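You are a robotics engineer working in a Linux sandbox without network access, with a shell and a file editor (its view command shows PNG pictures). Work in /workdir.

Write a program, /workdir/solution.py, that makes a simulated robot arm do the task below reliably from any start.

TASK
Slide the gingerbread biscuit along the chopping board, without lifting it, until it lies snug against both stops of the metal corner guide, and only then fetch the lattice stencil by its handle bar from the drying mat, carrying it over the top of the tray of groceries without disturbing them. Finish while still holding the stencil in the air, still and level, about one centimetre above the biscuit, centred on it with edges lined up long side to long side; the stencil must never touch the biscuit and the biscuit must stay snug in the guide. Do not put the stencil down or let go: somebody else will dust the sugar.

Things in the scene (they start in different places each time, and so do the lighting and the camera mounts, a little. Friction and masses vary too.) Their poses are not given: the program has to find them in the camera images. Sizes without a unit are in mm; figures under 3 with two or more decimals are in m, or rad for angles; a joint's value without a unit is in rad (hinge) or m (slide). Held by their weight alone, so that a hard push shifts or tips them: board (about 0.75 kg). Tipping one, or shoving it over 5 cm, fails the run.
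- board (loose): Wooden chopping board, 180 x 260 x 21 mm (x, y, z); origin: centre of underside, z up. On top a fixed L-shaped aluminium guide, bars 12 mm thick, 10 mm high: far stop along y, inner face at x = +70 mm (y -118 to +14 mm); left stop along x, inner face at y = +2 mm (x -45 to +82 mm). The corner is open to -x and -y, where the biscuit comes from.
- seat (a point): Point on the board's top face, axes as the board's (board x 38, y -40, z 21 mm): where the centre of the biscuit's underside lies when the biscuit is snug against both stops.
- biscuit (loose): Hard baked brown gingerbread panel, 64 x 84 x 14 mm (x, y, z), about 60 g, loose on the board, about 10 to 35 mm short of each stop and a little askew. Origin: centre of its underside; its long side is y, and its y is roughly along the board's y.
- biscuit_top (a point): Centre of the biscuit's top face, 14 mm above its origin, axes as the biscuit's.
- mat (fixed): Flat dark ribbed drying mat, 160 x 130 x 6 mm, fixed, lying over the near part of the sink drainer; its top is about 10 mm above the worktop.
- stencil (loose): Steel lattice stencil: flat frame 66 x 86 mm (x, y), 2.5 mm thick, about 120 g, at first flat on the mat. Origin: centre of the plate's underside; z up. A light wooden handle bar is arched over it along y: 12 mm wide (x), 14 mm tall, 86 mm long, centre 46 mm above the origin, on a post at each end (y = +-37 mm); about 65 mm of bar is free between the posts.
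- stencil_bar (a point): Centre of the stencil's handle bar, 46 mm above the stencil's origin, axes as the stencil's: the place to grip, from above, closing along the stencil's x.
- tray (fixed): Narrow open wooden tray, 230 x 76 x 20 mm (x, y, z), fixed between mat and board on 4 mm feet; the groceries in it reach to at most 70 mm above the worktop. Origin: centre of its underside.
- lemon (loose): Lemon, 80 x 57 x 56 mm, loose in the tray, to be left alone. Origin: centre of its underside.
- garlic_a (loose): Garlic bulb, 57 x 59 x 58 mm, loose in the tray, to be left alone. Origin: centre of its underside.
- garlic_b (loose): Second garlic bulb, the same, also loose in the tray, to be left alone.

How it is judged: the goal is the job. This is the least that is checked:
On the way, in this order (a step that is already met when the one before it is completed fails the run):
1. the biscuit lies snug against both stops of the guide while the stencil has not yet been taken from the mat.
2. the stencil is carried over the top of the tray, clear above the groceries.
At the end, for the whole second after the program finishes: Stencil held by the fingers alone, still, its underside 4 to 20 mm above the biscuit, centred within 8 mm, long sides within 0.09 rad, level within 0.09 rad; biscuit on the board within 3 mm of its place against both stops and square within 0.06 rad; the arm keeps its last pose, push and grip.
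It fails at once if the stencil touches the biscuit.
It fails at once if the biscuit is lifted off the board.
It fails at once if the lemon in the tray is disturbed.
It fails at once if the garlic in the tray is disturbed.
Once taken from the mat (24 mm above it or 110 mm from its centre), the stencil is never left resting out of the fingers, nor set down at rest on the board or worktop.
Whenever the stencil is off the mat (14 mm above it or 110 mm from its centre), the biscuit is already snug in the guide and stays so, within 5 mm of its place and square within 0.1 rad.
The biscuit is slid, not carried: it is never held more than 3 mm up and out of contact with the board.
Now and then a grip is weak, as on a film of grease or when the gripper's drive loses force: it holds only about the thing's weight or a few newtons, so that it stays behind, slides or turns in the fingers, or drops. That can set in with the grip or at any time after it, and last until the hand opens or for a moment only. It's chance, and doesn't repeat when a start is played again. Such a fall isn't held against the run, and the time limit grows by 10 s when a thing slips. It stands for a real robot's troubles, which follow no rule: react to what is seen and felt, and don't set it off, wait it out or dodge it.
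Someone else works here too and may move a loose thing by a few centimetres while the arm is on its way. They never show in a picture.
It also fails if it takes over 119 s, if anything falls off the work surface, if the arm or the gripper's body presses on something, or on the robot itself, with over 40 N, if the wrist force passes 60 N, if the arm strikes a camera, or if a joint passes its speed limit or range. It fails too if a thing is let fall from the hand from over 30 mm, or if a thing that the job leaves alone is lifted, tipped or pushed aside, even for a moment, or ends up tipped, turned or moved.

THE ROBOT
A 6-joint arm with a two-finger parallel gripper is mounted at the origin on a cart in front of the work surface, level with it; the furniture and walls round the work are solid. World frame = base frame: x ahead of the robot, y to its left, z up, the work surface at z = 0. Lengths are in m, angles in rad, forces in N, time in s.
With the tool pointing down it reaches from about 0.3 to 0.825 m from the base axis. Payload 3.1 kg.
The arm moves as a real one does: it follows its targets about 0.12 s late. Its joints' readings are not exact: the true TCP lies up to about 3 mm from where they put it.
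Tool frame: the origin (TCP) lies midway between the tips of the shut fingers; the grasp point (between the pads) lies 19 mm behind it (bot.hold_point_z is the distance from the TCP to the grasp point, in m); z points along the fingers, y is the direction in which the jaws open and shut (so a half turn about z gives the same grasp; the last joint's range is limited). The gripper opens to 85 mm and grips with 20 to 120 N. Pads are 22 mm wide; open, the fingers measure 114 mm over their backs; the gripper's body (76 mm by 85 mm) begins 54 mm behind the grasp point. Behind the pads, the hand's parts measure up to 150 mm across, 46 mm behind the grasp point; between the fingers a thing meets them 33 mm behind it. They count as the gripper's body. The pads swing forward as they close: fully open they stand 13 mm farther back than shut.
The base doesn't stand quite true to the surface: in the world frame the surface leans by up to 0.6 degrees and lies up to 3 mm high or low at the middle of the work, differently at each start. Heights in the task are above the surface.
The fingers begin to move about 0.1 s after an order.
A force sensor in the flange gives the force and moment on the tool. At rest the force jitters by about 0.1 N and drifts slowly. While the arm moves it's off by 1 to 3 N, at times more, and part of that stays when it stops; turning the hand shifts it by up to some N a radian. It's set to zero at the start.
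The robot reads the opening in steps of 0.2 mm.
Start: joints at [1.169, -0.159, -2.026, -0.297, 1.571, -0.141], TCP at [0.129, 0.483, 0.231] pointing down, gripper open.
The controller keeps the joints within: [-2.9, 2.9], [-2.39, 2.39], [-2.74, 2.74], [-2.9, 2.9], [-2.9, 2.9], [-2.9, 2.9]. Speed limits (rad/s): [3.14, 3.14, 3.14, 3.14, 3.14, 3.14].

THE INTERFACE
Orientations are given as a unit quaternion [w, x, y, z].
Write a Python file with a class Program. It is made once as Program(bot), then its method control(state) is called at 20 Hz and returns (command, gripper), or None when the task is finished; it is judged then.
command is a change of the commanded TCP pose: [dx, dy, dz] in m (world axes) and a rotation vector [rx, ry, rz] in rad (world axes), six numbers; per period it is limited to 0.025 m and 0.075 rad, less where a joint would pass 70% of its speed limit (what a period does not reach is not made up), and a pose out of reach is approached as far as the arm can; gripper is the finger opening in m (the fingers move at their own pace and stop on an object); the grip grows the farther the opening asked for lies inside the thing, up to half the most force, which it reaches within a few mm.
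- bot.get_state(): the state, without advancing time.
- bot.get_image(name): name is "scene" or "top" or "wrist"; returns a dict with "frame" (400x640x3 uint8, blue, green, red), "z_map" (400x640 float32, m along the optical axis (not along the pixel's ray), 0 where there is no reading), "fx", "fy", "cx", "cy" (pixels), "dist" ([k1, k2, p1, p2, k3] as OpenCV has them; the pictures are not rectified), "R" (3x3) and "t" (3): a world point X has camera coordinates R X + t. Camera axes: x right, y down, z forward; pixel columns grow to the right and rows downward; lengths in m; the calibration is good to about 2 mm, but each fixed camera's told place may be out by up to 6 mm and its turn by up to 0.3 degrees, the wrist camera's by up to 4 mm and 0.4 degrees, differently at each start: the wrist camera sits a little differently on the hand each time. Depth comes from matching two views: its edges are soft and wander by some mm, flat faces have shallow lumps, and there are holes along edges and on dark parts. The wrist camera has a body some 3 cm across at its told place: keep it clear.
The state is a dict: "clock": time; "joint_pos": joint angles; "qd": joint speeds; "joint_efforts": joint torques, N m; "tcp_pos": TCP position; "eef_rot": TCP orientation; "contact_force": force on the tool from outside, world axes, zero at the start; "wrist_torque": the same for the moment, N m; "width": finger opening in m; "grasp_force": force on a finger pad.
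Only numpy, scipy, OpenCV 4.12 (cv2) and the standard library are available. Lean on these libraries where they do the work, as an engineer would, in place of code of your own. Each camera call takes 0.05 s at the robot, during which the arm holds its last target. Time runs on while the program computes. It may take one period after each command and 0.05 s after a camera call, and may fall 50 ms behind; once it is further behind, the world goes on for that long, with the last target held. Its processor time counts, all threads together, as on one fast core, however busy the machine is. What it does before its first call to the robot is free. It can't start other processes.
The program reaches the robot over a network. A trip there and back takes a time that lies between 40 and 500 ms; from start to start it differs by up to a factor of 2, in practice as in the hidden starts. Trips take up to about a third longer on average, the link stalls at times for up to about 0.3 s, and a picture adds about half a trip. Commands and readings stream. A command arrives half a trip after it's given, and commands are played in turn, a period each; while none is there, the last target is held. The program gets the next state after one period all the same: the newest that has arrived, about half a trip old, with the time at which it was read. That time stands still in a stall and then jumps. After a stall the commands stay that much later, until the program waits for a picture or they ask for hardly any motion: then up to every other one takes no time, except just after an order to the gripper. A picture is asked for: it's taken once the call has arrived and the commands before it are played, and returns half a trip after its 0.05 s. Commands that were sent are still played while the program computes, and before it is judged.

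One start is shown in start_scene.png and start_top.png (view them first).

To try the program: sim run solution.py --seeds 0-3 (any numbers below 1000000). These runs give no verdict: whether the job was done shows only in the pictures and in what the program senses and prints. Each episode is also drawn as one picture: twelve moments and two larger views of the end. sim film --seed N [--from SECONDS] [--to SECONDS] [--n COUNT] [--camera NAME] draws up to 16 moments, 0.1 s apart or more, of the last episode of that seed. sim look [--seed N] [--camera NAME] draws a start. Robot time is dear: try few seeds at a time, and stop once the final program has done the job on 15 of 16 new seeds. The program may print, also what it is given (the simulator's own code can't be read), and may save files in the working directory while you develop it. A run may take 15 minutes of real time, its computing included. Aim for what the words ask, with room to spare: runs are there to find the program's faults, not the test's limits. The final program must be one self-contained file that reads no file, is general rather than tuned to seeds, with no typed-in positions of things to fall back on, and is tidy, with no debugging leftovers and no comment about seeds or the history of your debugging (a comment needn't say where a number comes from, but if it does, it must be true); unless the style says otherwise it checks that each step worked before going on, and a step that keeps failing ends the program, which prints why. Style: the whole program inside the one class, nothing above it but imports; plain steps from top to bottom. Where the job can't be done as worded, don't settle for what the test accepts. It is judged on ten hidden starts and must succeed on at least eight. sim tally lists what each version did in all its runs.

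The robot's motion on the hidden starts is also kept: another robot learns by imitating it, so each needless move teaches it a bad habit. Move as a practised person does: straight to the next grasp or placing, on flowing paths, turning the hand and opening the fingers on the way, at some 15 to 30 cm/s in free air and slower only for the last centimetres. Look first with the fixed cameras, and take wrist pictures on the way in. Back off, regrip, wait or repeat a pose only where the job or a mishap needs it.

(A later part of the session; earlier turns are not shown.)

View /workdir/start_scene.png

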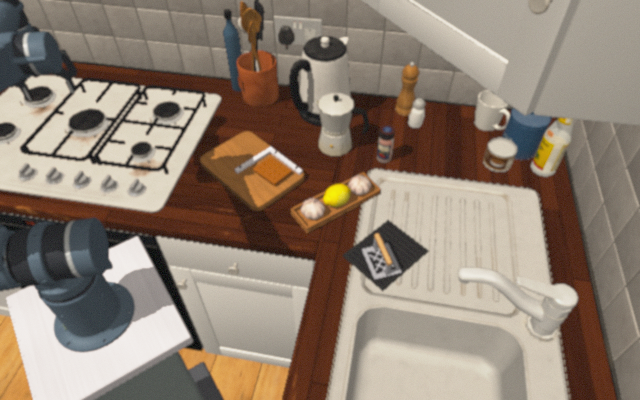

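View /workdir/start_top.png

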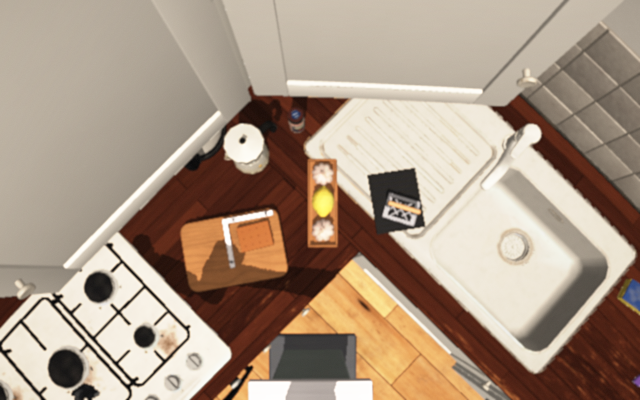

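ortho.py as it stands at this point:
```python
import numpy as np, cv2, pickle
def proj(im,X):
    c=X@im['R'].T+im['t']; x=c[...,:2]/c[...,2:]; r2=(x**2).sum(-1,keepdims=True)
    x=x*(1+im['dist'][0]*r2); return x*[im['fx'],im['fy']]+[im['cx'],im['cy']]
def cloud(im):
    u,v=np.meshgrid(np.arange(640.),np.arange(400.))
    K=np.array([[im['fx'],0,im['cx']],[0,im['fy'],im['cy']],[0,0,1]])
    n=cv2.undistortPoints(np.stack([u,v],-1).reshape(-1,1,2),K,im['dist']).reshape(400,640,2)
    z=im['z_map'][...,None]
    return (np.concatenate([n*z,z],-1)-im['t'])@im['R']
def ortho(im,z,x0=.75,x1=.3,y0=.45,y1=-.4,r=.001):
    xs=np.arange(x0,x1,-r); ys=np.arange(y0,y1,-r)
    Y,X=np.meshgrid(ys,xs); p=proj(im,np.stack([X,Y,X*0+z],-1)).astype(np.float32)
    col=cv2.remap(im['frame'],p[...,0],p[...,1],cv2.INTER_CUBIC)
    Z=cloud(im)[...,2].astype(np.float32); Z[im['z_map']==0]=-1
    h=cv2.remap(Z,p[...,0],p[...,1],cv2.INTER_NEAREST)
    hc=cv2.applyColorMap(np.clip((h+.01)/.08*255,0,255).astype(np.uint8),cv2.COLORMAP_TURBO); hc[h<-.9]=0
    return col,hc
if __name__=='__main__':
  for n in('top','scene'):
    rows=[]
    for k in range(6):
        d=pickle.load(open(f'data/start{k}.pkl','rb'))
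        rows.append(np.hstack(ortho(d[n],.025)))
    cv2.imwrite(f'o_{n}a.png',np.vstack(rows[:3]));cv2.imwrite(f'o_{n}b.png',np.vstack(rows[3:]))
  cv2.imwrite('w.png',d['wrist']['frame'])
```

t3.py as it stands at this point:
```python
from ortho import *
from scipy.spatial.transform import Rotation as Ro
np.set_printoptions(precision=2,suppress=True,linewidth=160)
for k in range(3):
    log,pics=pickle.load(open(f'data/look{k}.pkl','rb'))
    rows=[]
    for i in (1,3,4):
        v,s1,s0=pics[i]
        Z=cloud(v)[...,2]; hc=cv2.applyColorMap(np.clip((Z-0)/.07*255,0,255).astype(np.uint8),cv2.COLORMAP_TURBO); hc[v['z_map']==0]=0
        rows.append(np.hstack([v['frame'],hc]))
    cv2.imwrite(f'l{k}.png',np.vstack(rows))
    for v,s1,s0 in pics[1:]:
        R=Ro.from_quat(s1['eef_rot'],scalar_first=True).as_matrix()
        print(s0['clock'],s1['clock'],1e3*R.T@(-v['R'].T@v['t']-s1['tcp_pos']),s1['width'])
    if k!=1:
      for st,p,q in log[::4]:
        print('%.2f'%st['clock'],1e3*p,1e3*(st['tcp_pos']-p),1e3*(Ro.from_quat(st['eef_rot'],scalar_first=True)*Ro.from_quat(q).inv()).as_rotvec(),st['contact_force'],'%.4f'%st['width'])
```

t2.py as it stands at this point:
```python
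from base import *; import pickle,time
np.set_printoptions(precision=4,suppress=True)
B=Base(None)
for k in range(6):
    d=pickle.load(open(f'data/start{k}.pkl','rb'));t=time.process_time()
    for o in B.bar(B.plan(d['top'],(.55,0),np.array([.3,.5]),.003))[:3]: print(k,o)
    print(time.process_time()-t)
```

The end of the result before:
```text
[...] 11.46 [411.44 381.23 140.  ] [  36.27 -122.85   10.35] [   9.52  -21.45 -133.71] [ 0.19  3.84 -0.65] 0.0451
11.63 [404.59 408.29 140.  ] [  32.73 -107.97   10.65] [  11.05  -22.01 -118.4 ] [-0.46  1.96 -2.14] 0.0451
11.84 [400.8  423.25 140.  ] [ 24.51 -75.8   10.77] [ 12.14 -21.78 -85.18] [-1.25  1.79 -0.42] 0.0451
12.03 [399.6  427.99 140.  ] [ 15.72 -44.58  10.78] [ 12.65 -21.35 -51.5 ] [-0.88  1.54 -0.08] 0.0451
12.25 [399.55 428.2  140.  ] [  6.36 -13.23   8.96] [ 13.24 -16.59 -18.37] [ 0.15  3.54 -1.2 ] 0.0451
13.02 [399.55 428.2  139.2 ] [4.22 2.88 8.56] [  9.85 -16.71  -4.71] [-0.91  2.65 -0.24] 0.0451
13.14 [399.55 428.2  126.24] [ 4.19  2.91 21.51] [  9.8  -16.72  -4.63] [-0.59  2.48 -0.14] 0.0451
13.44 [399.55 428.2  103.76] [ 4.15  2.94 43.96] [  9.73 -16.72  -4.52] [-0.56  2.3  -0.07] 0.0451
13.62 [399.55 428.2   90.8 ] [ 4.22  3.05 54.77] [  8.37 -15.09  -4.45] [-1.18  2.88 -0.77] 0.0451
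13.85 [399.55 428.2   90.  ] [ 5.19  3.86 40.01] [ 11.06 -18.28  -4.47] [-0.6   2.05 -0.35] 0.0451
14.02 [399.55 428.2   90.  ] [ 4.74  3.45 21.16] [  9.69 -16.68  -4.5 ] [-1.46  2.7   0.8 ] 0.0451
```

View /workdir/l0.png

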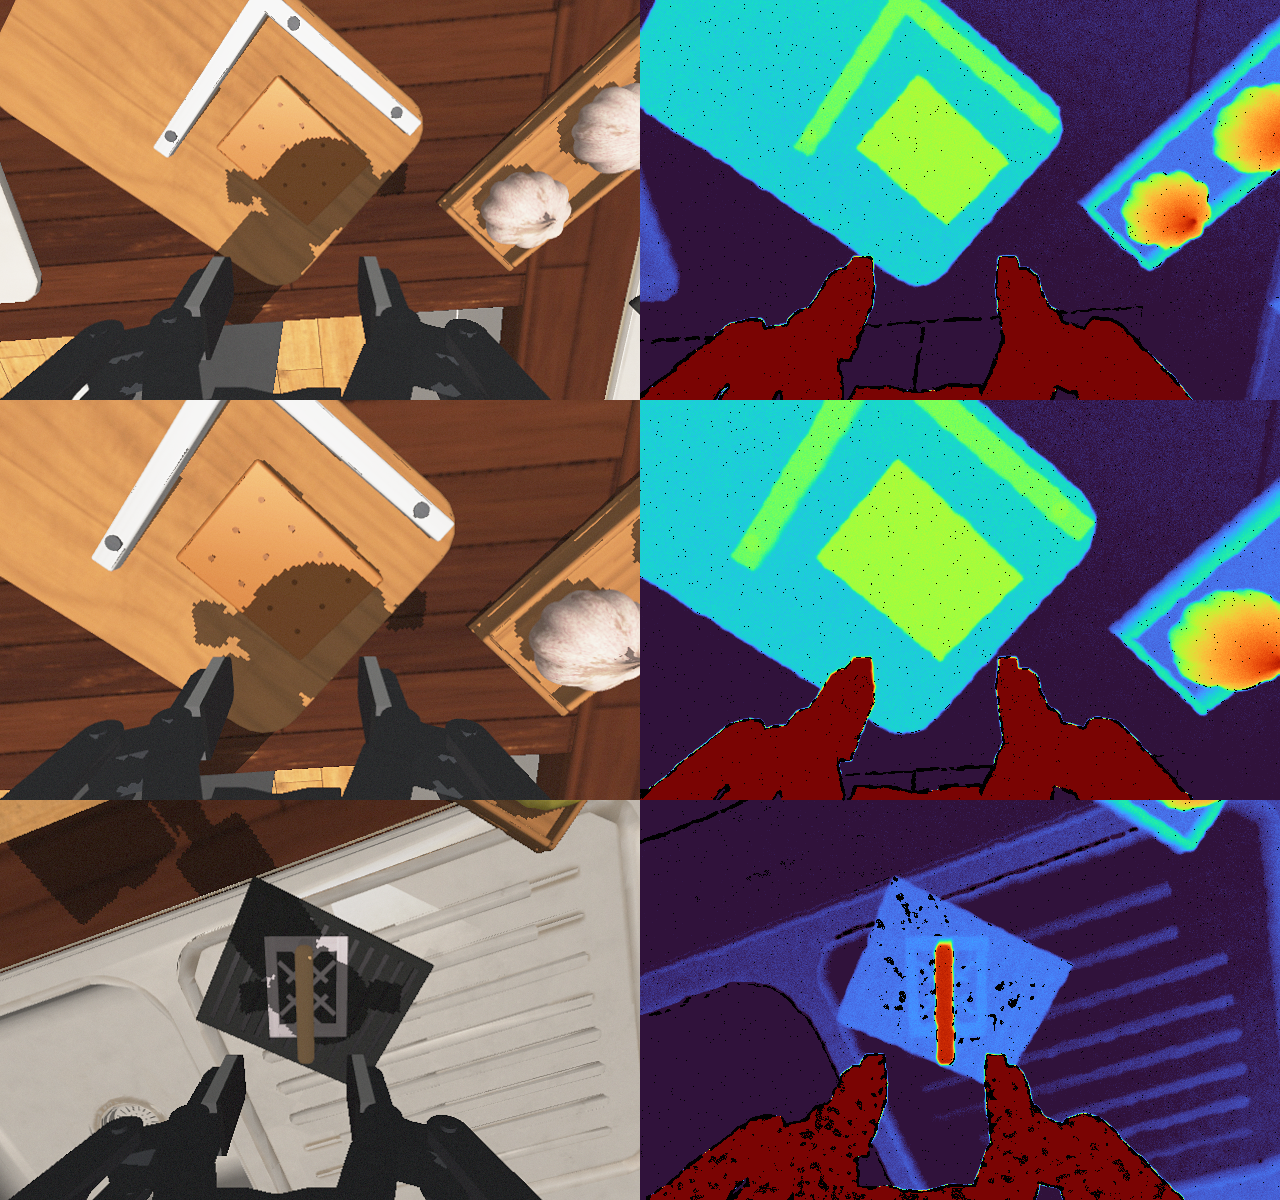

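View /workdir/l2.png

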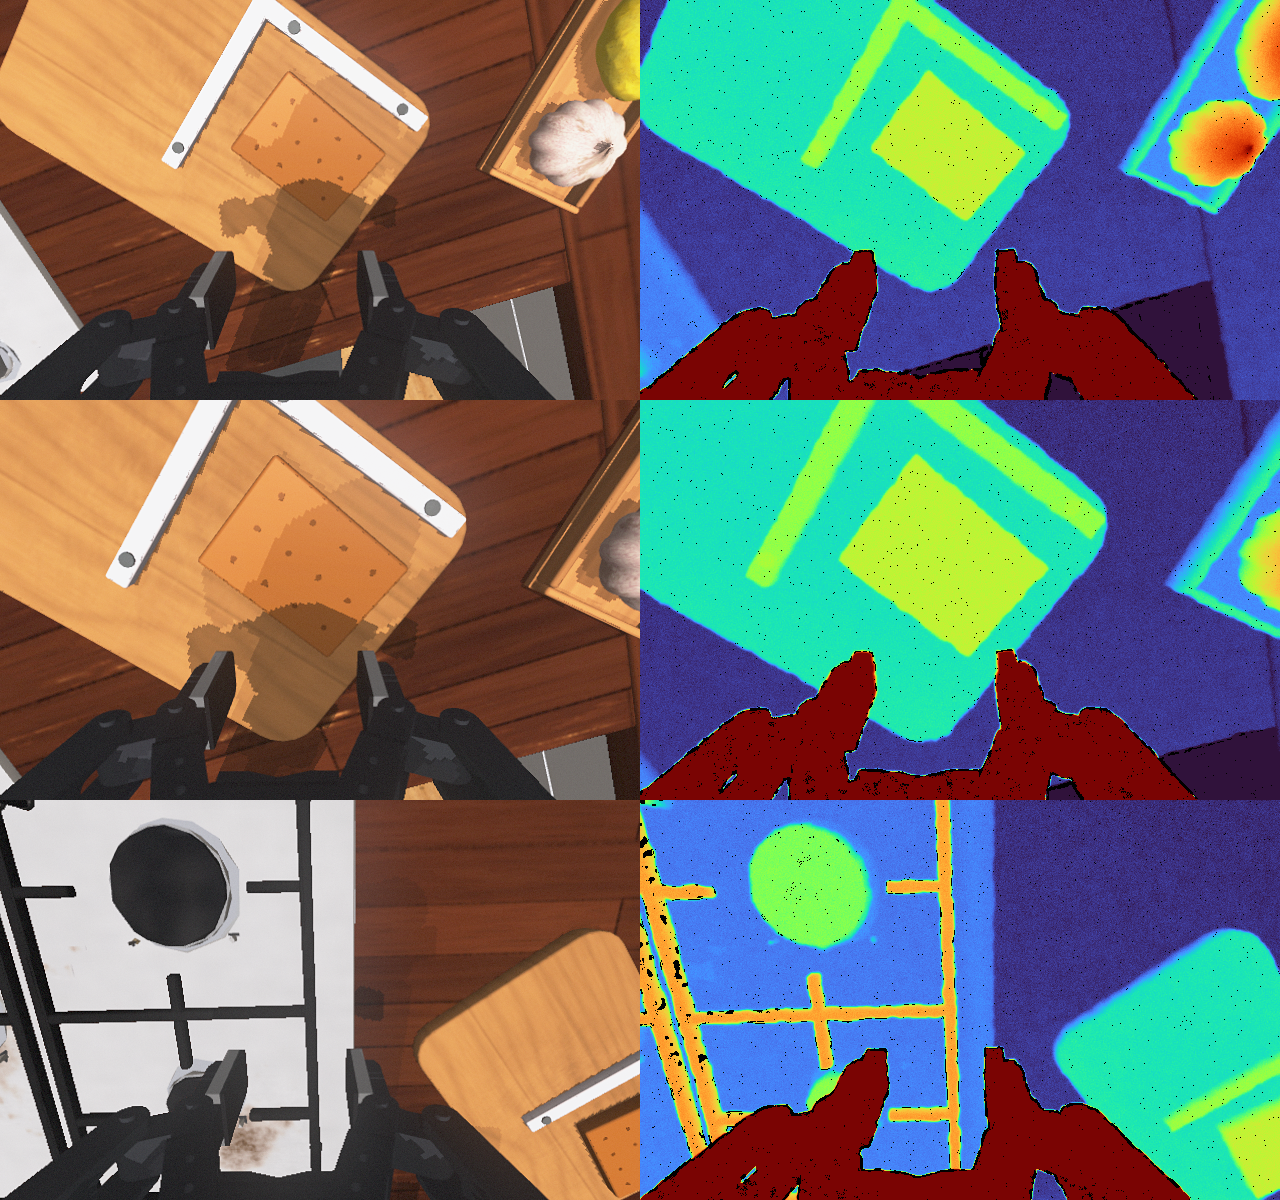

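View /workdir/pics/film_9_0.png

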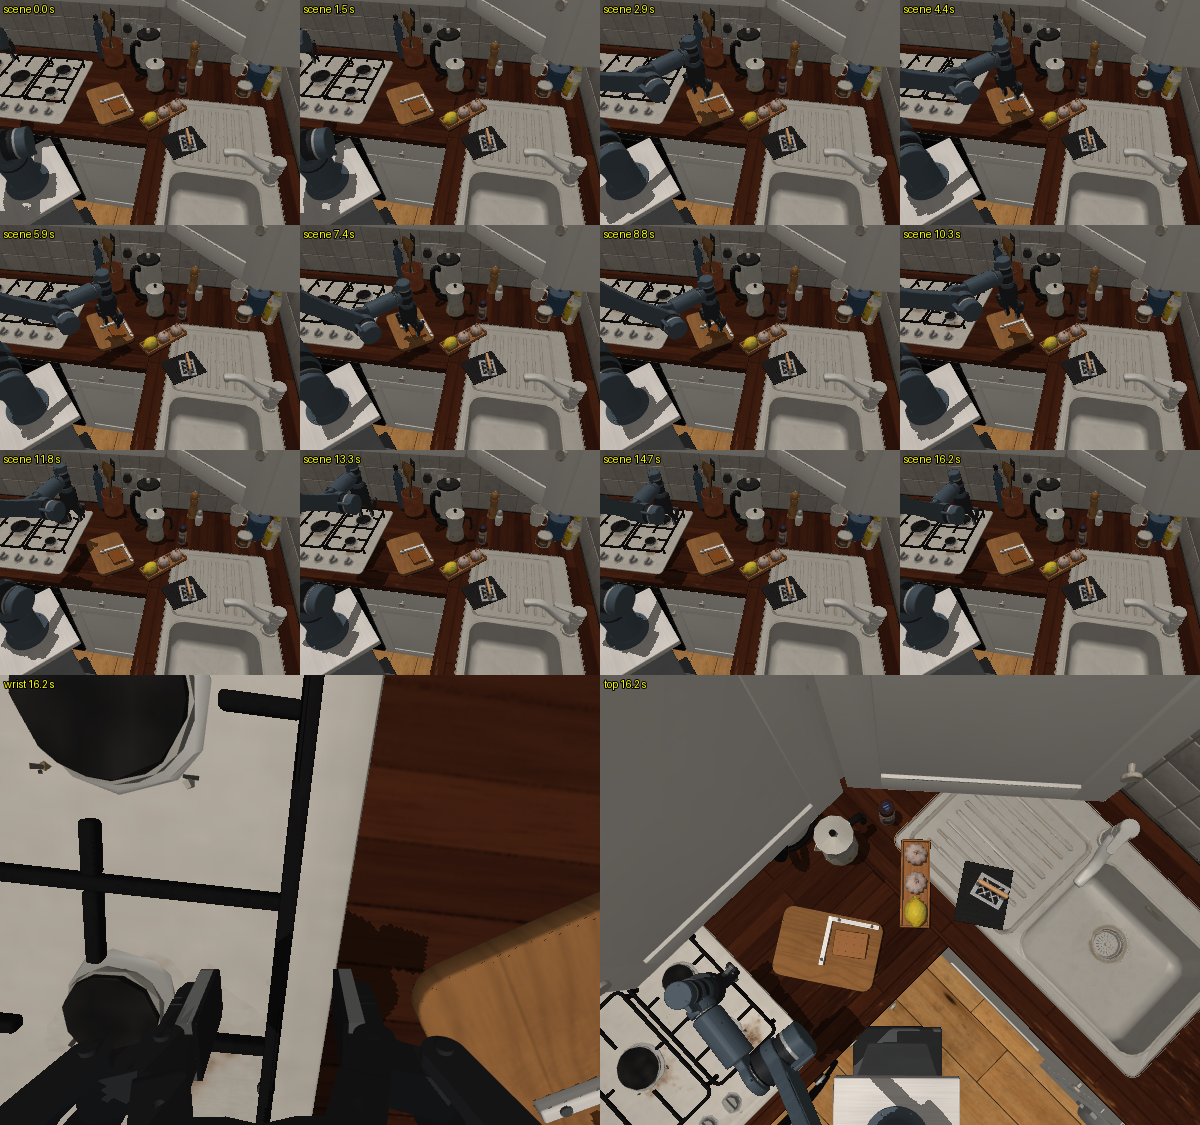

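```bash
cd /workdir; cat > t4.py <<'E'
from ortho import *
from scipy.spatial.transform import Rotation as Ro
from scipy.optimize import minimize
from scipy.ndimage import map_coordinates
np.set_printoptions(precision=2,suppress=True,linewidth=160)
def setback(w): return .0572-np.sqrt(.0575**2-(w/2-.0057)**2)
tiles=[]
for k in range(3):
    log,pics=pickle.load(open(f'data/look{k}.pkl','rb'))
    for v,s1,s0 in pics[1:]:
        R=Ro.from_quat(s1['eef_rot'],scalar_first=True).as_matrix()
        Rc=v['R']@R; cam=np.array([.08175,.0101,-.1434]); vv=dict(v,R=Rc,t=-Rc@cam)
        w=s1['width']; z=-setback(w)
        segs=[]
        for s in(-1,1):
            y=s*w/2
            segs+=[((.011,y+s*.001,z),(.011,y+s*.006,z)),((.009,y,z),(-.009,y,z)),((-.011,y,z-.003),(-.011,y,z-.025))]
        u=np.linspace(0,1,10)[:,None]
        X=np.vstack([np.array(a)*(1-u)+np.array(b)*u for a,b in segs])
        D=np.repeat([np.diff(proj(vv,np.array(s)),axis=0)[0] for s in segs],10,0); N=D[:,::-1]*[1,-1]/np.linalg.norm(D,axis=1)[:,None]
        f=cv2.GaussianBlur(np.sqrt(v['frame'].astype(np.float32)),(0,0),1.0)
        gx=cv2.Sobel(f[...,2],-1,1,0);gy=cv2.Sobel(f[...,2],-1,0,1)
        def score(o):
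            p=proj(vv,X+o[...,None,:]); c=[p[...,1],p[...,0]]
            return np.sqrt(np.abs(map_coordinates(gx,c,order=1)*N[:,0]+map_coordinates(gy,c,order=1)*N[:,1])).mean(-1)
        G=np.stack(np.meshgrid(*[np.arange(-.006,.0061,.001)]*3),-1).reshape(-1,3)
        o=G[score(G).argmax()]
        r=minimize(lambda o:-score(o),o,method='Nelder-Mead',options=dict(initial_simplex=o+np.vstack([np.zeros(3),np.eye(3)*.0005]),xatol=2e-5))
        o=r.x
        P=cloud(vv)-o
        face=np.array([(.011,s*(w/2+a),z-b) for s in(-1,1) for a in (.002,.003,.004) for b in np.arange(.006,.03,.001)])
        p=proj(vv,face+o).round().astype(int); dz=v['z_map'][p[:,1],p[:,0]]; e=(dz-((face+o)@Rc.T+vv['t'])[:,2])[dz>0]
        print(k,o*1e3,r.fun,'depth resid',np.median(e)*1e3)
        im=cv2.resize(v['frame'],None,fx=3,fy=3,interpolation=cv2.INTER_NEAREST)
        for q in proj(vv,X+o): cv2.circle(im,tuple((q*3+1).round().astype(int)),1,(0,255,0),-1)
        tiles.append(im[720:1080,560:1260])
cv2.imwrite('w.png',np.vstack([np.hstack([tiles[5*k],tiles[5*k+3]]) for k in range(3)]))
E
python3 t4.py
```

View /workdir/w.png

```text
0 [-2.14 -0.05 -4.76] -2.4867878934370564 depth resid -0.8759784605995996
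0 [-2.05 -0.07 -4.63] -2.4470268078146464 depth resid -1.0868304109650646
0 [-2.33 -0.23 -3.98] -2.7401004985220756 depth resid -1.4881775655075369
0 [-2.28 -0.17 -4.29] -3.6805439753463776 depth resid -1.764559642879332
0 [-1.91 -0.17 -4.89] -3.046299788615848 depth resid -1.002917110614704
1 [-4.81  1.13 -4.12] -2.7731966082792905 depth resid -1.6842984075938068
1 [-4.5   1.06 -4.47] -2.7738130417337956 depth resid -1.311530392343843
1 [-4.83  0.85 -3.74] -2.588143135885946 depth resid -1.8635104052239504
1 [-4.5   0.92 -4.5 ] -2.7870052713130167 depth resid -1.0414990184635375
1 [-5.25  0.74 -3.07] -3.1861356347371763 depth resid -2.5652112049868725
2 [-2.19 -0.12  0.72] -2.761334694237934 depth resid -2.3363164429686805
2 [-2.04 -0.29  0.83] -2.7879495113010773 depth resid -2.4300624675596265
2 [-2.08 -0.29  1.12] -3.1989275836806295 depth resid -2.6975450587006513
2 [-2.15 -0.32  0.26] -3.685839651255769 depth resid -2.8034168488766387
2 [-1.83 -0.28  0.65] -3.837947412182497 depth resid -2.0580733859947853
```

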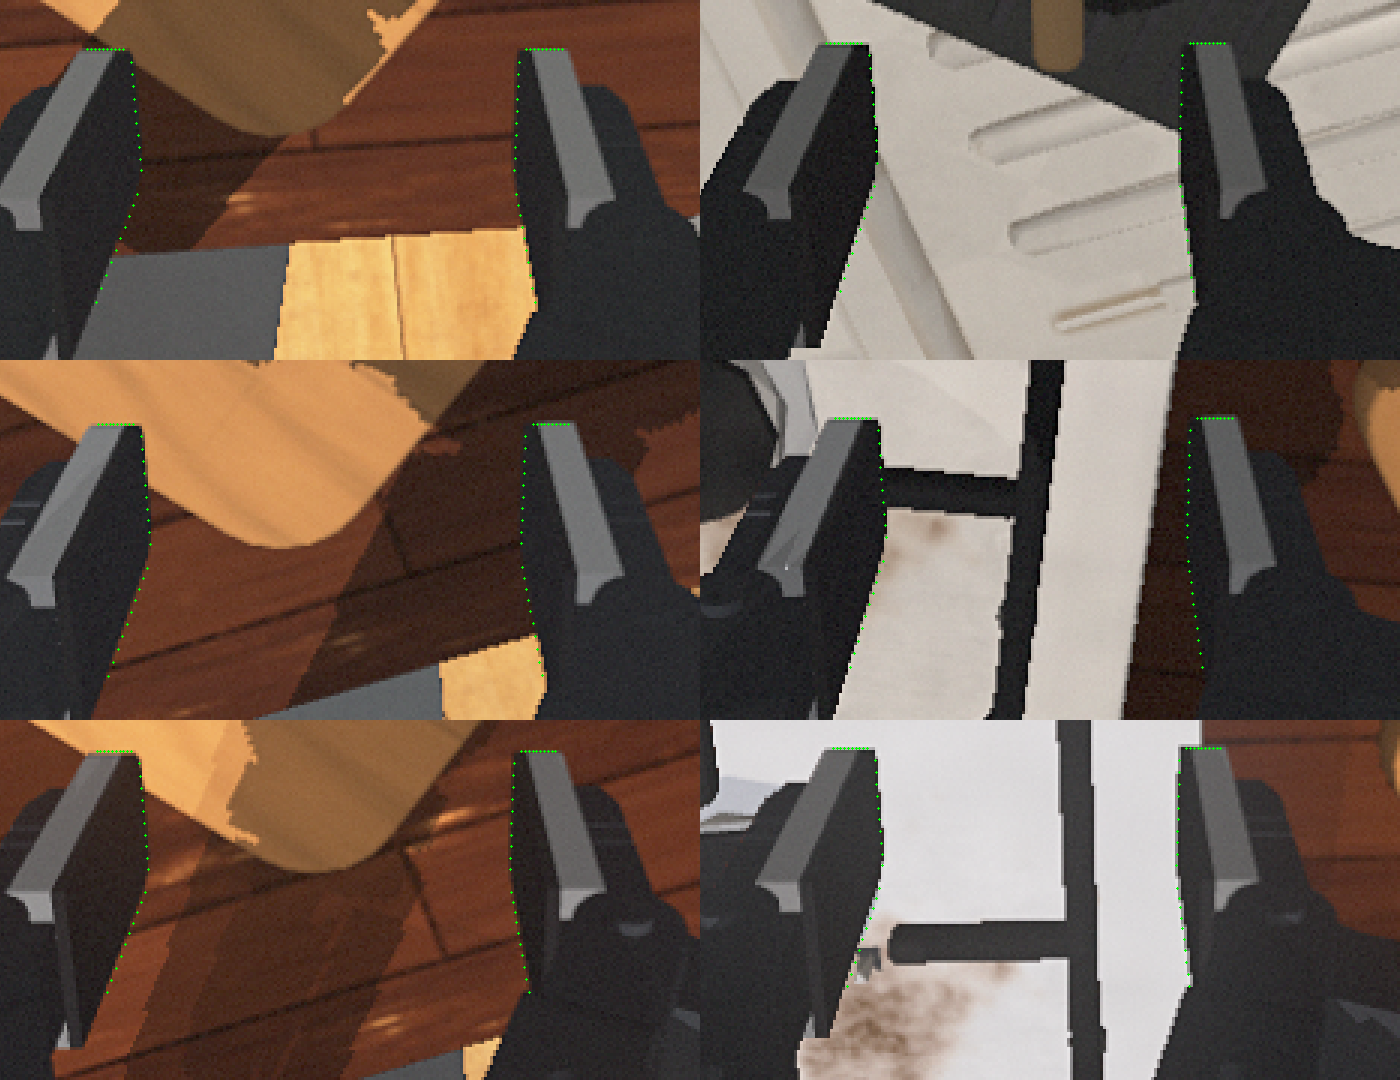

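```bash
cd /workdir; cat > solution.py <<'E'
import cv2
import numpy as np
from scipy.interpolate import CubicSpline
from scipy.ndimage import map_coordinates
from scipy.optimize import least_squares, minimize
from scipy.spatial.transform import Rotation


class Program:
    """Slides the biscuit into the corner guide, then holds the stencil above it.

    Each step is a generator that yields one command per control period.
    A pose is an array (x, y, z, yaw); a box is (x_min, x_max, y_min, y_max).
    """

    class Failed(Exception):
        """A step did not work; the message says why."""

    # The robot.
    PERIOD = 0.05
    START_TCP = (0.129, 0.483, 0.231)
    START_YAW = 1.169 + 0.141  # first joint minus last joint
    PAD_HALF_WIDTH = 0.011

    # The things. The guide is given about the seat.
    GUIDE = [(0.032, 0.044, -0.078, 0.054), (-0.083, 0.044, 0.042, 0.054)]
    BISCUIT = (-0.032, 0.032, -0.042, 0.042)
    BOARD_HEIGHT = 0.021
    GUIDE_HEIGHT = 0.010
    BISCUIT_HEIGHT = 0.014
    BAR_SIZE = (0.086, 0.012)
    BAR_CENTRE = 0.046
    BAR_TOP = 0.053
    GROCERY_HEIGHT = 0.070

    # The way the job is done.
    TRIES = 4
    PUSH_OPENING = float(np.hypot(0.032, 0.042))  # one finger at the middle of each free side
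    PUSH_YAW = float(np.arctan2(0.032, 0.042))
    PUSH_HEIGHT = 0.005
    GRIP_OPENING = 0.045
    CARRY_CLEARANCE = 0.045
    HOVER = 0.011

    def __init__(self, bot):
        self.bot = bot
        self.state = None
        self.position = np.array(self.START_TCP)
        self.rotation = self.pointing_down(self.START_YAW)
        self.opening = 0.085
        self.camera_shift = None
        self.rays = {}
        self.steps = self.job()

    def control(self, state):
        self.state = state
        try:
            return next(self.steps), self.opening
        except StopIteration:
            print("Done: the stencil is held above the seated biscuit.")
        except self.Failed as reason:
            print("Stopped:", reason)
        return None

    # ------------------------------------------------------------------ the job

    def job(self):
        seat, bar, tray = self.survey()
        seat = yield from self.seat_biscuit(seat)
        yield from self.leave_biscuit(seat, bar)
        bar = yield from self.grip_stencil(bar)
        yield from self.carry_stencil(bar, tray, seat)
        yield from self.hold_over_biscuit(seat)

    def survey(self):
        """Rough places of the seat, the handle bar and the tray, from the top camera."""
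        for _ in range(self.TRIES):
            view = self.look("top")
            in_reach = self.plan_view(view, (0.55, 0.0), (0.3, 0.55), 0.004)
            seat, bar = self.find_guide(in_reach, np.arange(-0.6, 0.61, 0.1)), self.find_bar(in_reach)
            if seat is not None and bar is not None:
                tray = self.find_tray(view, (seat + bar) / 2)
                if tray is not None:
                    seat[2] = self.BOARD_HEIGHT
                    return seat, bar, tray
        raise self.Failed("the top camera does not show the guide, the stencil and the tray")

    def seat_biscuit(self, seat):
        """Straddle the biscuit's free corner with the fingers and steer it into the guide."""
        self.opening = self.PUSH_OPENING
        viewpoint = self.pusher(seat, back=0.022, up=0.06)
        yield from self.move([viewpoint], 0.28)
        seat, biscuit = self.look_at_board(seat)
        for attempt in range(self.TRIES):
            behind = self.pusher(biscuit, back=0.007 if attempt == 0 else 0.002)
            way_in = [behind + (0, 0, 0.02, 0)] if attempt == 0 else []
            yield from self.move(way_in + [behind], 0.10, end_speed=0.015)
            yield from self.move([self.pusher(biscuit)], 0.02, end_speed=0.015)
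            yield from self.move([self.pusher(seat, back=-0.001)], 0.035)
            yield from self.settle()
            seat, biscuit = self.look_at_board(seat)
            if self.is_snug(seat, biscuit, 0.0012, 0.025):
                return seat
        raise self.Failed("the biscuit will not lie snug in the guide")

    def leave_biscuit(self, seat, bar):
        clear = self.pusher(seat, back=0.005, up=0.012)
        above = self.gripper(bar, up=0.075)
        high = self.GROCERY_HEIGHT + 0.06
        risen = np.r_[clear[:2], high - 0.04, clear[3]]
        yield from self.move([clear], 0.05, end_speed=0.05)
        self.opening = self.GRIP_OPENING
        middle = (risen + above) / 2
        middle[2] = high + 0.01
        yield from self.move([risen, middle, above], 0.26)

    def grip_stencil(self, bar):
        bar = self.find_bar(self.plan_view(self.look("wrist"), bar, (0.12, 0.12), 0.0015))
        grip = self.gripper(bar)
        yield from self.move([grip + (0, 0, 0.03, 0), grip], 0.10)
        yield from self.settle()
        self.opening = 0.0
        yield from self.wait(1.0)
        return bar

    def carry_stencil(self, bar, tray, seat):
        grip = self.gripper(bar)
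        below_tcp = self.BAR_CENTRE - self.bot.hold_point_z
        high = self.GROCERY_HEIGHT + self.CARRY_CLEARANCE + below_tcp
        over = seat + (0, 0, self.BISCUIT_HEIGHT + 0.05 + below_tcp, np.pi / 2)
        lifted = np.r_[grip[:2], high - 0.04, grip[3]]
        crossing = np.r_[tray[:2], high, (grip[3] + over[3]) / 2]
        yield from self.move([lifted, crossing, over], 0.2)

    def hold_over_biscuit(self, seat):
        below_tcp = self.BAR_CENTRE - self.bot.hold_point_z
        self.look("wrist")
        yield from self.move([seat + (0, 0, self.BISCUIT_HEIGHT + self.HOVER + below_tcp, np.pi / 2)], 0.08)
        yield from self.settle()
        self.look("wrist")

    # ------------------------------------------------------------------ hand poses

    @staticmethod
    def pointing_down(yaw):
        return Rotation.from_euler("xz", (np.pi, yaw))

    @staticmethod
    def turned(vectors, yaw):
        c, s = np.cos(yaw), np.sin(yaw)
        return np.asarray(vectors) @ np.array([[c, s], [-s, c]])

    @staticmethod
    def pad_setback(opening):
        """How far the fingertips stand behind the TCP: they swing on a link."""
        return 0.0572 - np.sqrt(0.0575**2 - (opening / 2 - 0.0057) ** 2)

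    def pusher(self, biscuit, back=0.0, up=0.0):
        """Hand pose whose pad edges stand `back` from the middles of the biscuit's free sides."""
        between_edges = np.array([self.BISCUIT[0], self.BISCUIT[2]]) / 2 - back
        tcp = between_edges - self.turned((self.PAD_HALF_WIDTH, 0), self.PUSH_YAW)
        height = self.PUSH_HEIGHT + up - self.pad_setback(self.PUSH_OPENING)
        return biscuit + np.r_[self.turned(tcp, biscuit[3]), height, self.PUSH_YAW]

    def gripper(self, bar, up=0.0):
        """Hand pose with the bar's centre `up` below the grasp point."""
        return bar + (0, 0, up - self.bot.hold_point_z, np.pi / 2)

    def is_snug(self, seat, biscuit, distance, angle):
        gaps = self.turned(seat[:2] - biscuit[:2], -seat[3])
        return np.abs(gaps).max() < distance and abs(seat[3] - biscuit[3]) < angle

    # ------------------------------------------------------------------ motion

    speed = 0.0

    def move(self, poses, speed, end_speed=0.0, tilt=0.0):
        """Follow one smooth curve through the poses, from the present speed to `end_speed`."""
        start = self.rotation
        end = self.pointing_down(poses[-1][3]) * Rotation.from_euler("y", tilt)
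        turn = (end * start.inv()).as_rotvec()
        points = np.array([self.position] + [pose[:3] for pose in poses])
        knots = np.r_[0, np.cumsum(np.sqrt(np.linalg.norm(np.diff(points, axis=0), axis=1) + 1e-6))]
        curve = CubicSpline(knots, points, bc_type="natural")(np.linspace(0, knots[-1], 300))
        along = np.r_[0, np.cumsum(np.linalg.norm(np.diff(curve, axis=0), axis=1) + 1e-9)]
        length = along[-1]
        accel = min(0.6, 3 * speed)
        speeds = np.minimum(np.sqrt(self.speed**2 + 2 * accel * along), np.sqrt(end_speed**2 + 2 * accel * (length - along)))
        speeds = np.minimum(speeds, speed)
        times = np.r_[0, np.cumsum(2 * np.diff(along) / (speeds[1:] + speeds[:-1]))]
        periods = int(np.ceil(max(times[-1], np.linalg.norm(turn) / 0.5) / self.PERIOD))
        for time in np.linspace(0, times[-1], periods + 1)[1:]:
            position = np.array([np.interp(time, times, axis) for axis in curve.T])
            share = min(1.0, np.interp(time, times, along) / (0.85 * length))
            rotation = Rotation.from_rotvec(turn * share * share * (3 - 2 * share)) * start
            command = np.r_[position - self.position, (rotation * self.rotation.inv()).as_rotvec()]
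            self.position, self.rotation = position, rotation
            yield command
        self.speed = end_speed

    def wait(self, seconds):
        for _ in range(round(seconds / self.PERIOD)):
            yield np.zeros(6)

    def settle(self, tolerance=0.0008):
        """Let the arm catch up with its target."""
        for _ in range(20):
            if np.linalg.norm(self.state["tcp_pos"] - self.position) < tolerance:
                return
            yield np.zeros(6)

    # ------------------------------------------------------------------ cameras

    def look(self, name):
        """A picture with the world point of each pixel (NaN where there is no depth)."""
        view = dict(self.bot.get_image(name))
        if name == "wrist":
            self.state = self.bot.get_state()
            hand = Rotation.from_quat(self.state["eef_rot"], scalar_first=True)
            if self.camera_shift is None:
                self.camera_shift = self.calibrate_wrist(view, hand)
            view["t"] = view["t"] + view["R"] @ hand.apply(self.camera_shift)
        if name not in self.rays:
            rows, columns = view["z_map"].shape
            pixels = np.mgrid[:rows, :columns][::-1].reshape(2, -1).T.astype(np.float32)
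            matrix = np.array([[view["fx"], 0, view["cx"]], [0, view["fy"], view["cy"]], [0, 0, 1]])
            flat = cv2.undistortPoints(pixels[:, None], matrix, view["dist"])
            self.rays[name] = cv2.convertPointsToHomogeneous(flat).reshape(rows, columns, 3)
        depth = np.where(view["z_map"] > 0, view["z_map"], np.nan).astype(np.float32)
        view["eye"] = -view["R"].T @ view["t"]
        view["points"] = cv2.transform(self.rays[name] * depth[..., None], np.c_[view["R"].T, view["eye"]])
        return view

    @staticmethod
    def project(view, points):
        """Pixel (row, column) of world points, in the first axis of the result."""
        x, y, z = np.moveaxis(points @ view["R"].T + view["t"], -1, 0)
        x, y = x / z, y / z
        r2 = x * x + y * y
        k1, k2, p1, p2, k3 = view["dist"]
        radial = 1 + r2 * (k1 + r2 * (k2 + r2 * k3))
        column = x * radial + 2 * p1 * x * y + p2 * (r2 + 2 * x * x)
        row = y * radial + 2 * p2 * x * y + p1 * (r2 + 2 * y * y)
        return np.array([row * view["fy"] + view["cy"], column * view["fx"] + view["cx"]])

    def calibrate_wrist(self, view, hand):
        """The shift, in tool axes, between where the pads are and where the wrist camera sees them."""
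        half, tip, front = self.state["width"] / 2, -self.pad_setback(self.state["width"]), self.PAD_HALF_WIDTH
        edges = np.array([((front, half + 0.001, tip), (front, half + 0.006, tip)),
                          ((front - 0.002, half, tip), (0.002 - front, half, tip)),
                          ((-front, half, tip - 0.003), (-front, half, tip - 0.025))])
        edges = np.vstack([edges, edges * (1, -1, 1)])
        outline = np.linspace(edges[:, 0], edges[:, 1], 10)
        outline = outline @ hand.as_matrix().T + self.state["tcp_pos"]
        ends = self.project(view, outline[[0, -1]])
        tangent = ends[:, 1] - ends[:, 0]
        tangent /= np.linalg.norm(tangent, axis=0)
        red = cv2.GaussianBlur(np.sqrt(view["frame"][..., 2].astype(np.float32)), (0, 0), 1.0)
        down, right = np.gradient(red)

        def contrast(shift):
            pixels = self.project(view, outline + hand.apply(shift)[..., None, None, :])
            across = (map_coordinates(right, pixels, order=1) * tangent[0]
                      - map_coordinates(down, pixels, order=1) * tangent[1])
            return np.sqrt(np.abs(across)).mean((-2, -1))

        grid = np.mgrid[-7:8, -7:8, -7:8:2].reshape(3, -1).T * 0.001
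        best = grid[contrast(grid).argmax()]
        simplex = best + 0.0007 * np.vstack([np.zeros(3), np.eye(3)])
        return minimize(lambda shift: -contrast(shift), best, method="Nelder-Mead",
                        options={"initial_simplex": simplex, "xatol": 5e-5, "fatol": 1e-3}).x

    @staticmethod
    def plan_view(view, centre, half_size, cell, ceiling=0.085):
        """Height and colour on a horizontal grid, leaving out what is above the ceiling."""
        origin = np.subtract(centre[:2], half_size)
        shape = np.ceil(2 * np.array(half_size) / cell).astype(int)
        x, y, z = view["points"].reshape(-1, 3).T
        i, j = (x - origin[0]) / cell + 0.5, (y - origin[1]) / cell + 0.5
        kept = np.flatnonzero((i >= 0) & (i < shape[0]) & (j >= 0) & (j < shape[1]) & (z < ceiling))
        kept = kept[np.argsort(z[kept])]
        cells = i[kept].astype(int), j[kept].astype(int)
        height, colour = np.full(shape, -0.01, np.float32), np.zeros((*shape, 3), np.float32)
        height[cells], colour[cells] = np.maximum(z[kept], -0.01), view["frame"].reshape(-1, 3)[kept]
        blue, green, red = np.moveaxis(colour, -1, 0)
        return {"origin": origin, "cell": cell, "height": height,
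                "metal": (blue > 0.75 * red) & (red > 60),
                "wood": (blue < 0.75 * red) & (green > 0.5 * red) & (red > 40)}

    # ------------------------------------------------------------------ finding things

    def match(self, plan, feature, boxes, surround, yaws):
        """The pose at which the feature is highest in the boxes against their surround, and that contrast."""
        radius = int(np.hypot(*np.abs(surround).reshape(2, 2).max(1)) / plan["cell"]) + 1
        grid = np.moveaxis(np.mgrid[-radius:radius + 1, -radius:radius + 1], 0, -1) * plan["cell"]
        found = []
        for yaw in yaws:
            x, y = np.moveaxis(self.turned(grid, -yaw), -1, 0)
            *parts, whole = [(x >= x0) & (x <= x1) & (y >= y0) & (y <= y1) for x0, x1, y0, y1 in [*boxes, surround]]
            inside = np.any(parts, axis=0)
            outside = whole & ~inside
            kernel = (inside / inside.sum() - outside / outside.sum()).astype(np.float32)
            scores = cv2.filter2D(feature.astype(np.float32), -1, kernel, borderType=cv2.BORDER_CONSTANT)
            _, score, _, (j, i) = cv2.minMaxLoc(scores)
            found.append((np.r_[plan["origin"] + plan["cell"] * np.array([i, j]), 0, yaw], score))
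        return max(found, key=lambda candidate: candidate[1])

    def find_guide(self, plan, yaws):
        """The seat, from the bright L on wood."""
        raised = (plan["height"] > 0.005) & (plan["height"] < 0.05)
        feature = 1.0 * (plan["metal"] & raised) - (plan["wood"] & raised)
        seat, score = self.match(plan, feature, self.GUIDE, (-0.1, 0.05, -0.085, 0.08), yaws)
        return seat if score > 1.0 else None

    def find_tray(self, view, near):
        """The row of groceries."""
        plan = self.plan_view(view, near, (0.27, 0.17), 0.005)
        tray, score = self.match(plan, np.clip(plan["height"], 0, 0.05), [(-0.11, 0.11, -0.025, 0.025)],
                                 (-0.135, 0.135, -0.06, 0.06), np.arange(-0.4, 0.41, 0.1))
        return tray if score > 0.015 else None

    def find_bar(self, plan):
        """The bar's centre: a thin, tall, wooden ridge of the right size."""
        height = cv2.morphologyEx(plan["height"], cv2.MORPH_CLOSE, np.ones((3, 3)))
        side = int(0.026 / plan["cell"]) | 1
        ridge = cv2.morphologyEx(height, cv2.MORPH_TOPHAT, np.ones((side, side))) > 0.028
        _, labels, stats, _ = cv2.connectedComponentsWithStats(ridge.astype(np.uint8))
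        best, least_misfit = None, 0.03
        for label in np.flatnonzero(stats[:, cv2.CC_STAT_AREA] * plan["cell"] ** 2 > 4e-4)[1:]:
            blob = labels == label
            places = plan["origin"] + plan["cell"] * np.argwhere(blob)
            variances, axes = np.linalg.eigh(np.cov(places.T))
            misfit = np.abs(np.sqrt(12 * variances[::-1]) - self.BAR_SIZE).sum()
            if misfit < least_misfit and plan["wood"][blob].mean() > 0.3:
                z = np.percentile(height[blob], 75) - (self.BAR_TOP - self.BAR_CENTRE)
                best, least_misfit = np.r_[places.mean(0), z, np.arctan(axes[1, 0] / axes[0, 0])], misfit
        return best

    def look_at_board(self, seat):
        """Exact poses of the seat and the biscuit from a wrist picture."""
        view = self.look("wrist")
        plan = self.plan_view(view, seat, (0.15, 0.15), 0.003, seat[2] + 0.022)
        rough = self.find_guide(plan, seat[3] + np.arange(-0.3, 0.31, 0.05))
        if rough is None:
            raise self.Failed("the wrist camera does not show the guide")
        rough[2], heights = self.board_top(view, rough)
        raised = (plan["height"] > rough[2] + 0.008) & ~plan["metal"]
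        biscuit, _ = self.match(plan, raised, [self.BISCUIT], (-0.042, 0.042, -0.052, 0.052), rough[3] + np.arange(-0.5, 0.51, 0.1))
        biscuit[2] = rough[2]
        return (self.fit_outline(view, heights, rough, self.GUIDE, self.GUIDE_HEIGHT),
                self.fit_outline(view, heights, biscuit, [self.BISCUIT], self.BISCUIT_HEIGHT))

    def board_top(self, view, seat):
        """Height of the board's top at the seat, and each pixel's height above that face."""
        points = view["points"][::5, ::5].reshape(-1, 3) - np.r_[seat[:2], 0]
        x, y = self.turned(points[:, :2], -seat[3]).T
        points = points[(x > -0.115) & (x < 0.03) & (y > -0.075) & (y < 0.15) & (np.abs(points[:, 2] - self.BOARD_HEIGHT) < 0.02)]
        plane = np.array([0, 0, np.percentile(points[:, 2], 35)])
        design = np.c_[points[:, :2], np.ones(len(points))]
        for band in (0.004, 0.002, 0.0012):
            near = np.abs(design @ plane - points[:, 2]) < band
            plane = np.linalg.lstsq(design[near], points[near, 2], rcond=None)[0]
        heights = view["points"] @ np.float32([-plane[0], -plane[1], 1]) + (plane[:2] @ seat[:2] - plane[2])
        heights = np.nan_to_num(heights, nan=-1.0).astype(np.float32)
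        return plane[2], cv2.medianBlur(heights, 3)

    def fit_outline(self, view, heights, pose, boxes, thickness):
        """Fit the boxes' sides to where the height drops from their top to the board."""
        spots, normals = [], []
        for x0, x1, y0, y1 in boxes:
            for x in np.arange(x0 + 0.005, x1 - 0.004, 0.002):
                spots += [(x, y0), (x, y1)]
                normals += [(0, -1), (0, 1)]
            for y in np.arange(y0 + 0.005, y1 - 0.004, 0.002):
                spots += [(x0, y), (x1, y)]
                normals += [(-1, 0), (1, 0)]
        pose = pose.copy()
        for reach in (0.009, 0.007, 0.006):
            arms, outward = self.turned(spots, pose[3]), self.turned(normals, pose[3])
            # A side that faces the camera is met half way up; any other is met at its top edge.
            facing = ((view["eye"][:2] - pose[:2] - arms) * outward).sum(1) > 0
            offsets = np.linspace(-reach, reach, 25)
            lines = np.empty((len(arms), len(offsets), 3))
            lines[..., :2] = (pose[:2] + arms)[:, None] + offsets[:, None] * outward[:, None]
            lines[..., 2] = pose[2] + np.where(facing, thickness / 2, thickness)[:, None]
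            profile = map_coordinates(heights, self.project(view, lines), order=1, cval=-1.0) / thickness
            clean = ((np.abs(profile[:, :4].mean(1) - 1) < 0.25) & (np.abs(profile[:, -2:].mean(1)) < 0.25)
                     & (np.abs(profile - 0.5) < 0.8).all(1))
            found = np.clip(2 * profile - 0.5, 0, 1).mean(1) * 25 / 24 * 2 * reach - reach * 25 / 24
            design = np.c_[outward, arms[:, 0] * outward[:, 1] - arms[:, 1] * outward[:, 0]][clean]
            if min(np.count_nonzero(clean & (np.array(normals)[:, axis] != 0)) for axis in (0, 1)) < 5:
                return None
            fit = least_squares(lambda step: design @ step - found[clean], np.zeros(3), lambda step: design.copy(), loss="soft_l1", f_scale=0.0005)
            pose[[0, 1, 3]] += fit.x
        self.dbg = [(n, int((clean & (np.array(normals) == n).all(1)).sum()), round(1e3*float(np.median(found[clean & (np.array(normals) == n).all(1)])),2)) for n in sorted(set(normals))]
        return pose
E
cat > t5.py <<'E'
from solution import *; import pickle,time,warnings
warnings.simplefilter('ignore')
np.set_printoptions(precision=2,suppress=True,linewidth=160)
class Bot:
    hold_point_z=.0187
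    def get_image(s,n): return s.v
    def get_state(s): return s.s
for k in range(6):
    b=Bot();P=Program(b); b.v=pickle.load(open(f'data/start{k}.pkl','rb'))['top'];t=time.process_time()
    print(*[1e3*x for x in P.survey()],time.process_time()-t)
fo=Program.fit_outline
def f(s,*a):
    r=fo(s,*a); print('     ',s.dbg); return r
Program.fit_outline=f
for k in range(3):
    log,pics=pickle.load(open(f'data/look{k}.pkl','rb'))
    b=Bot();P=Program(b); b.v=pics[0][0]; seat,bar,tray=P.survey(); print(k,seat*1e3,bar*1e3)
    for v,s1,s0 in pics[1:4]:
        b.v,b.s=v,s1;t=time.process_time()
        s,bi=P.look_at_board(seat); print(P.camera_shift*1e3,s*1e3,bi*1e3,(s-bi)*1e3,time.process_time()-t)
    for v,s1,s0 in pics[4:]:
        b.v,b.s=v,s1
        r=P.find_bar(P.plan_view(P.look('wrist'),bar,(.12,.12),.0015)); print(None if r is None else r*1e3)
E
OMP_NUM_THREADS=1 python3 t5.py
```

```text
[ 494.  134.   21. -200.] [ 599.1  -227.42   52.25   26.42] [651.55 -41.71   0.    -0.  ] 0.06846728499999999
[486. 134.  21. 100.] [ 615.23 -258.54   55.62  457.29] [615.62 -47.27   0.    -0.  ] 0.06401517499999998
[510. 190.  21. 200.] [ 601.2  -242.51   46.61  -40.01] [600.6  -36.25   0.    -0.  ] 0.06519706600000003
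[ 506.  134.   21. -200.] [ 630.9  -238.71   52.1  -503.16] [638.45 -42.35   0.    -0.  ] 0.06323925600000002
[ 518.  162.   21. -100.] [ 585.92 -206.3    38.56  277.5 ] [ 611.96  -42.15    0.   -100.  ] 0.06358241500000006
[ 514.  146.   21. -200.] [ 618.06 -226.19   49.22 -132.  ] [641.03 -35.1    0.    -0.  ] 0.06283587599999996
0 [486. 134.  21. 100.] [ 615.23 -258.54   55.62  457.29]
      [((-1, 0), 60, -0.02), ((0, -1), 55, -0.02), ((0, 1), 52, 0.0), ((1, 0), 27, 0.12)]
      [((-1, 0), 38, 0.04), ((0, -1), 28, -0.5), ((0, 1), 28, -0.43), ((1, 0), 38, 0.04)]
[-2.56 -1.04 -4.68] [491.38 137.13  16.15  37.55] [465.77 112.4   16.15 -50.66] [25.61 24.73  0.   88.21] 0.08104794900000001
      [((-1, 0), 59, 0.05), ((0, -1), 55, -0.1), ((0, 1), 54, -0.09), ((1, 0), 23, -0.02)]
      [((-1, 0), 38, -0.08), ((0, -1), 28, -0.43), ((0, 1), 28, -0.52), ((1, 0), 38, -0.04)]
[-2.56 -1.04 -4.68] [491.29 137.1   16.21  39.12] [465.85 112.49  16.21 -48.71] [25.44 24.61  0.   87.82] 0.049127821000000016
      [((-1, 0), 47, -0.02), ((0, -1), 46, -0.11), ((0, 1), 40, -0.08), ((1, 0), 2, 0.28)]
      [((-1, 0), 38, -0.36), ((0, -1), 28, -0.47), ((0, 1), 28, -0.44), ((1, 0), 38, -0.44)]
[-2.56 -1.04 -4.68] [491.62 136.95  16.04  32.06] [466.   112.25  16.04 -47.94] [25.62 24.7   0.   80.  ] 0.052253410000000056
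[ 618.9  -258.84   52.23  448.66]
[ 618.9  -258.4    52.4   452.56]
1 [ 506.  134.   21. -200.] [ 630.9  -238.71   52.1  -503.16]
      [((-1, 0), 55, -0.04), ((0, -1), 55, -0.21), ((0, 1), 58, -0.16), ((1, 0), 27, 0.12)]
      [((-1, 0), 38, -0.05), ((0, -1), 28, -0.42), ((0, 1), 28, -0.46), ((1, 0), 38, -0.1)]
[-5.19  0.85 -4.57] [ 506.84  131.67   22.56 -193.44] [ 487.54  119.98   22.56 -135.03] [ 19.31  11.69   0.   -58.41] 0.07548309099999995
      [((-1, 0), 58, -0.04), ((0, -1), 55, -0.16), ((0, 1), 60, -0.09), ((1, 0), 36, 0.04)]
      [((-1, 0), 38, -0.21), ((0, -1), 28, -0.36), ((0, 1), 28, -0.23), ((1, 0), 38, -0.19)]
[-5.19  0.85 -4.57] [ 506.84  131.61   22.54 -192.83] [ 487.49  119.77   22.54 -136.16] [ 19.35  11.84   0.   -56.67] 0.04476029300000017
      [((-1, 0), 50, -0.04), ((0, -1), 52, 0.03), ((0, 1), 47, -0.02), ((1, 0), 4, -0.06)]
      [((-1, 0), 38, -0.28), ((0, -1), 28, -0.41), ((0, 1), 28, -0.42), ((1, 0), 38, -0.32)]
[-5.19  0.85 -4.57] [ 506.89  131.37   22.37 -194.02] [ 487.81  119.56   22.37 -136.61] [ 19.08  11.81   0.   -57.41] 0.052000869999999866
None
None
2 [ 514.  146.   21. -200.] [ 618.06 -226.19   49.22 -132.  ]
      [((-1, 0), 59, -0.01), ((0, -1), 55, -0.08), ((0, 1), 55, -0.06), ((1, 0), 4, 0.36)]
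      [((-1, 0), 38, -0.36), ((0, -1), 28, -0.39), ((0, 1), 28, -0.53), ((1, 0), 38, -0.15)]
[-3.19 -0.47  0.98] [ 522.47  144.3    24.64 -161.58] [ 499.55  123.47   24.64 -238.74] [22.93 20.83  0.   77.16] 0.08579672699999996
      [((-1, 0), 59, 0.07), ((0, -1), 55, -0.18), ((0, 1), 55, -0.2), ((1, 0), 10, 0.25)]
      [((-1, 0), 38, -0.32), ((0, -1), 28, -0.5), ((0, 1), 28, -0.53), ((1, 0), 38, -0.33)]
[-3.19 -0.47  0.98] [ 522.52  144.33   24.65 -162.4 ] [ 499.73  123.46   24.65 -236.34] [22.79 20.87  0.   73.93] 0.04640575300000016
      [((-1, 0), 50, 0.01), ((0, -1), 49, -0.14), ((0, 1), 43, -0.13), ((1, 0), 0, nan)]
      [((-1, 0), 38, -0.31), ((0, -1), 28, -0.52), ((0, 1), 28, -0.46), ((1, 0), 38, -0.34)]
[-3.19 -0.47  0.98] [ 522.51  144.19   24.11 -163.87] [ 499.59  123.43   24.11 -240.26] [22.93 20.77  0.   76.39] 0.05007219099999993
None
None
```

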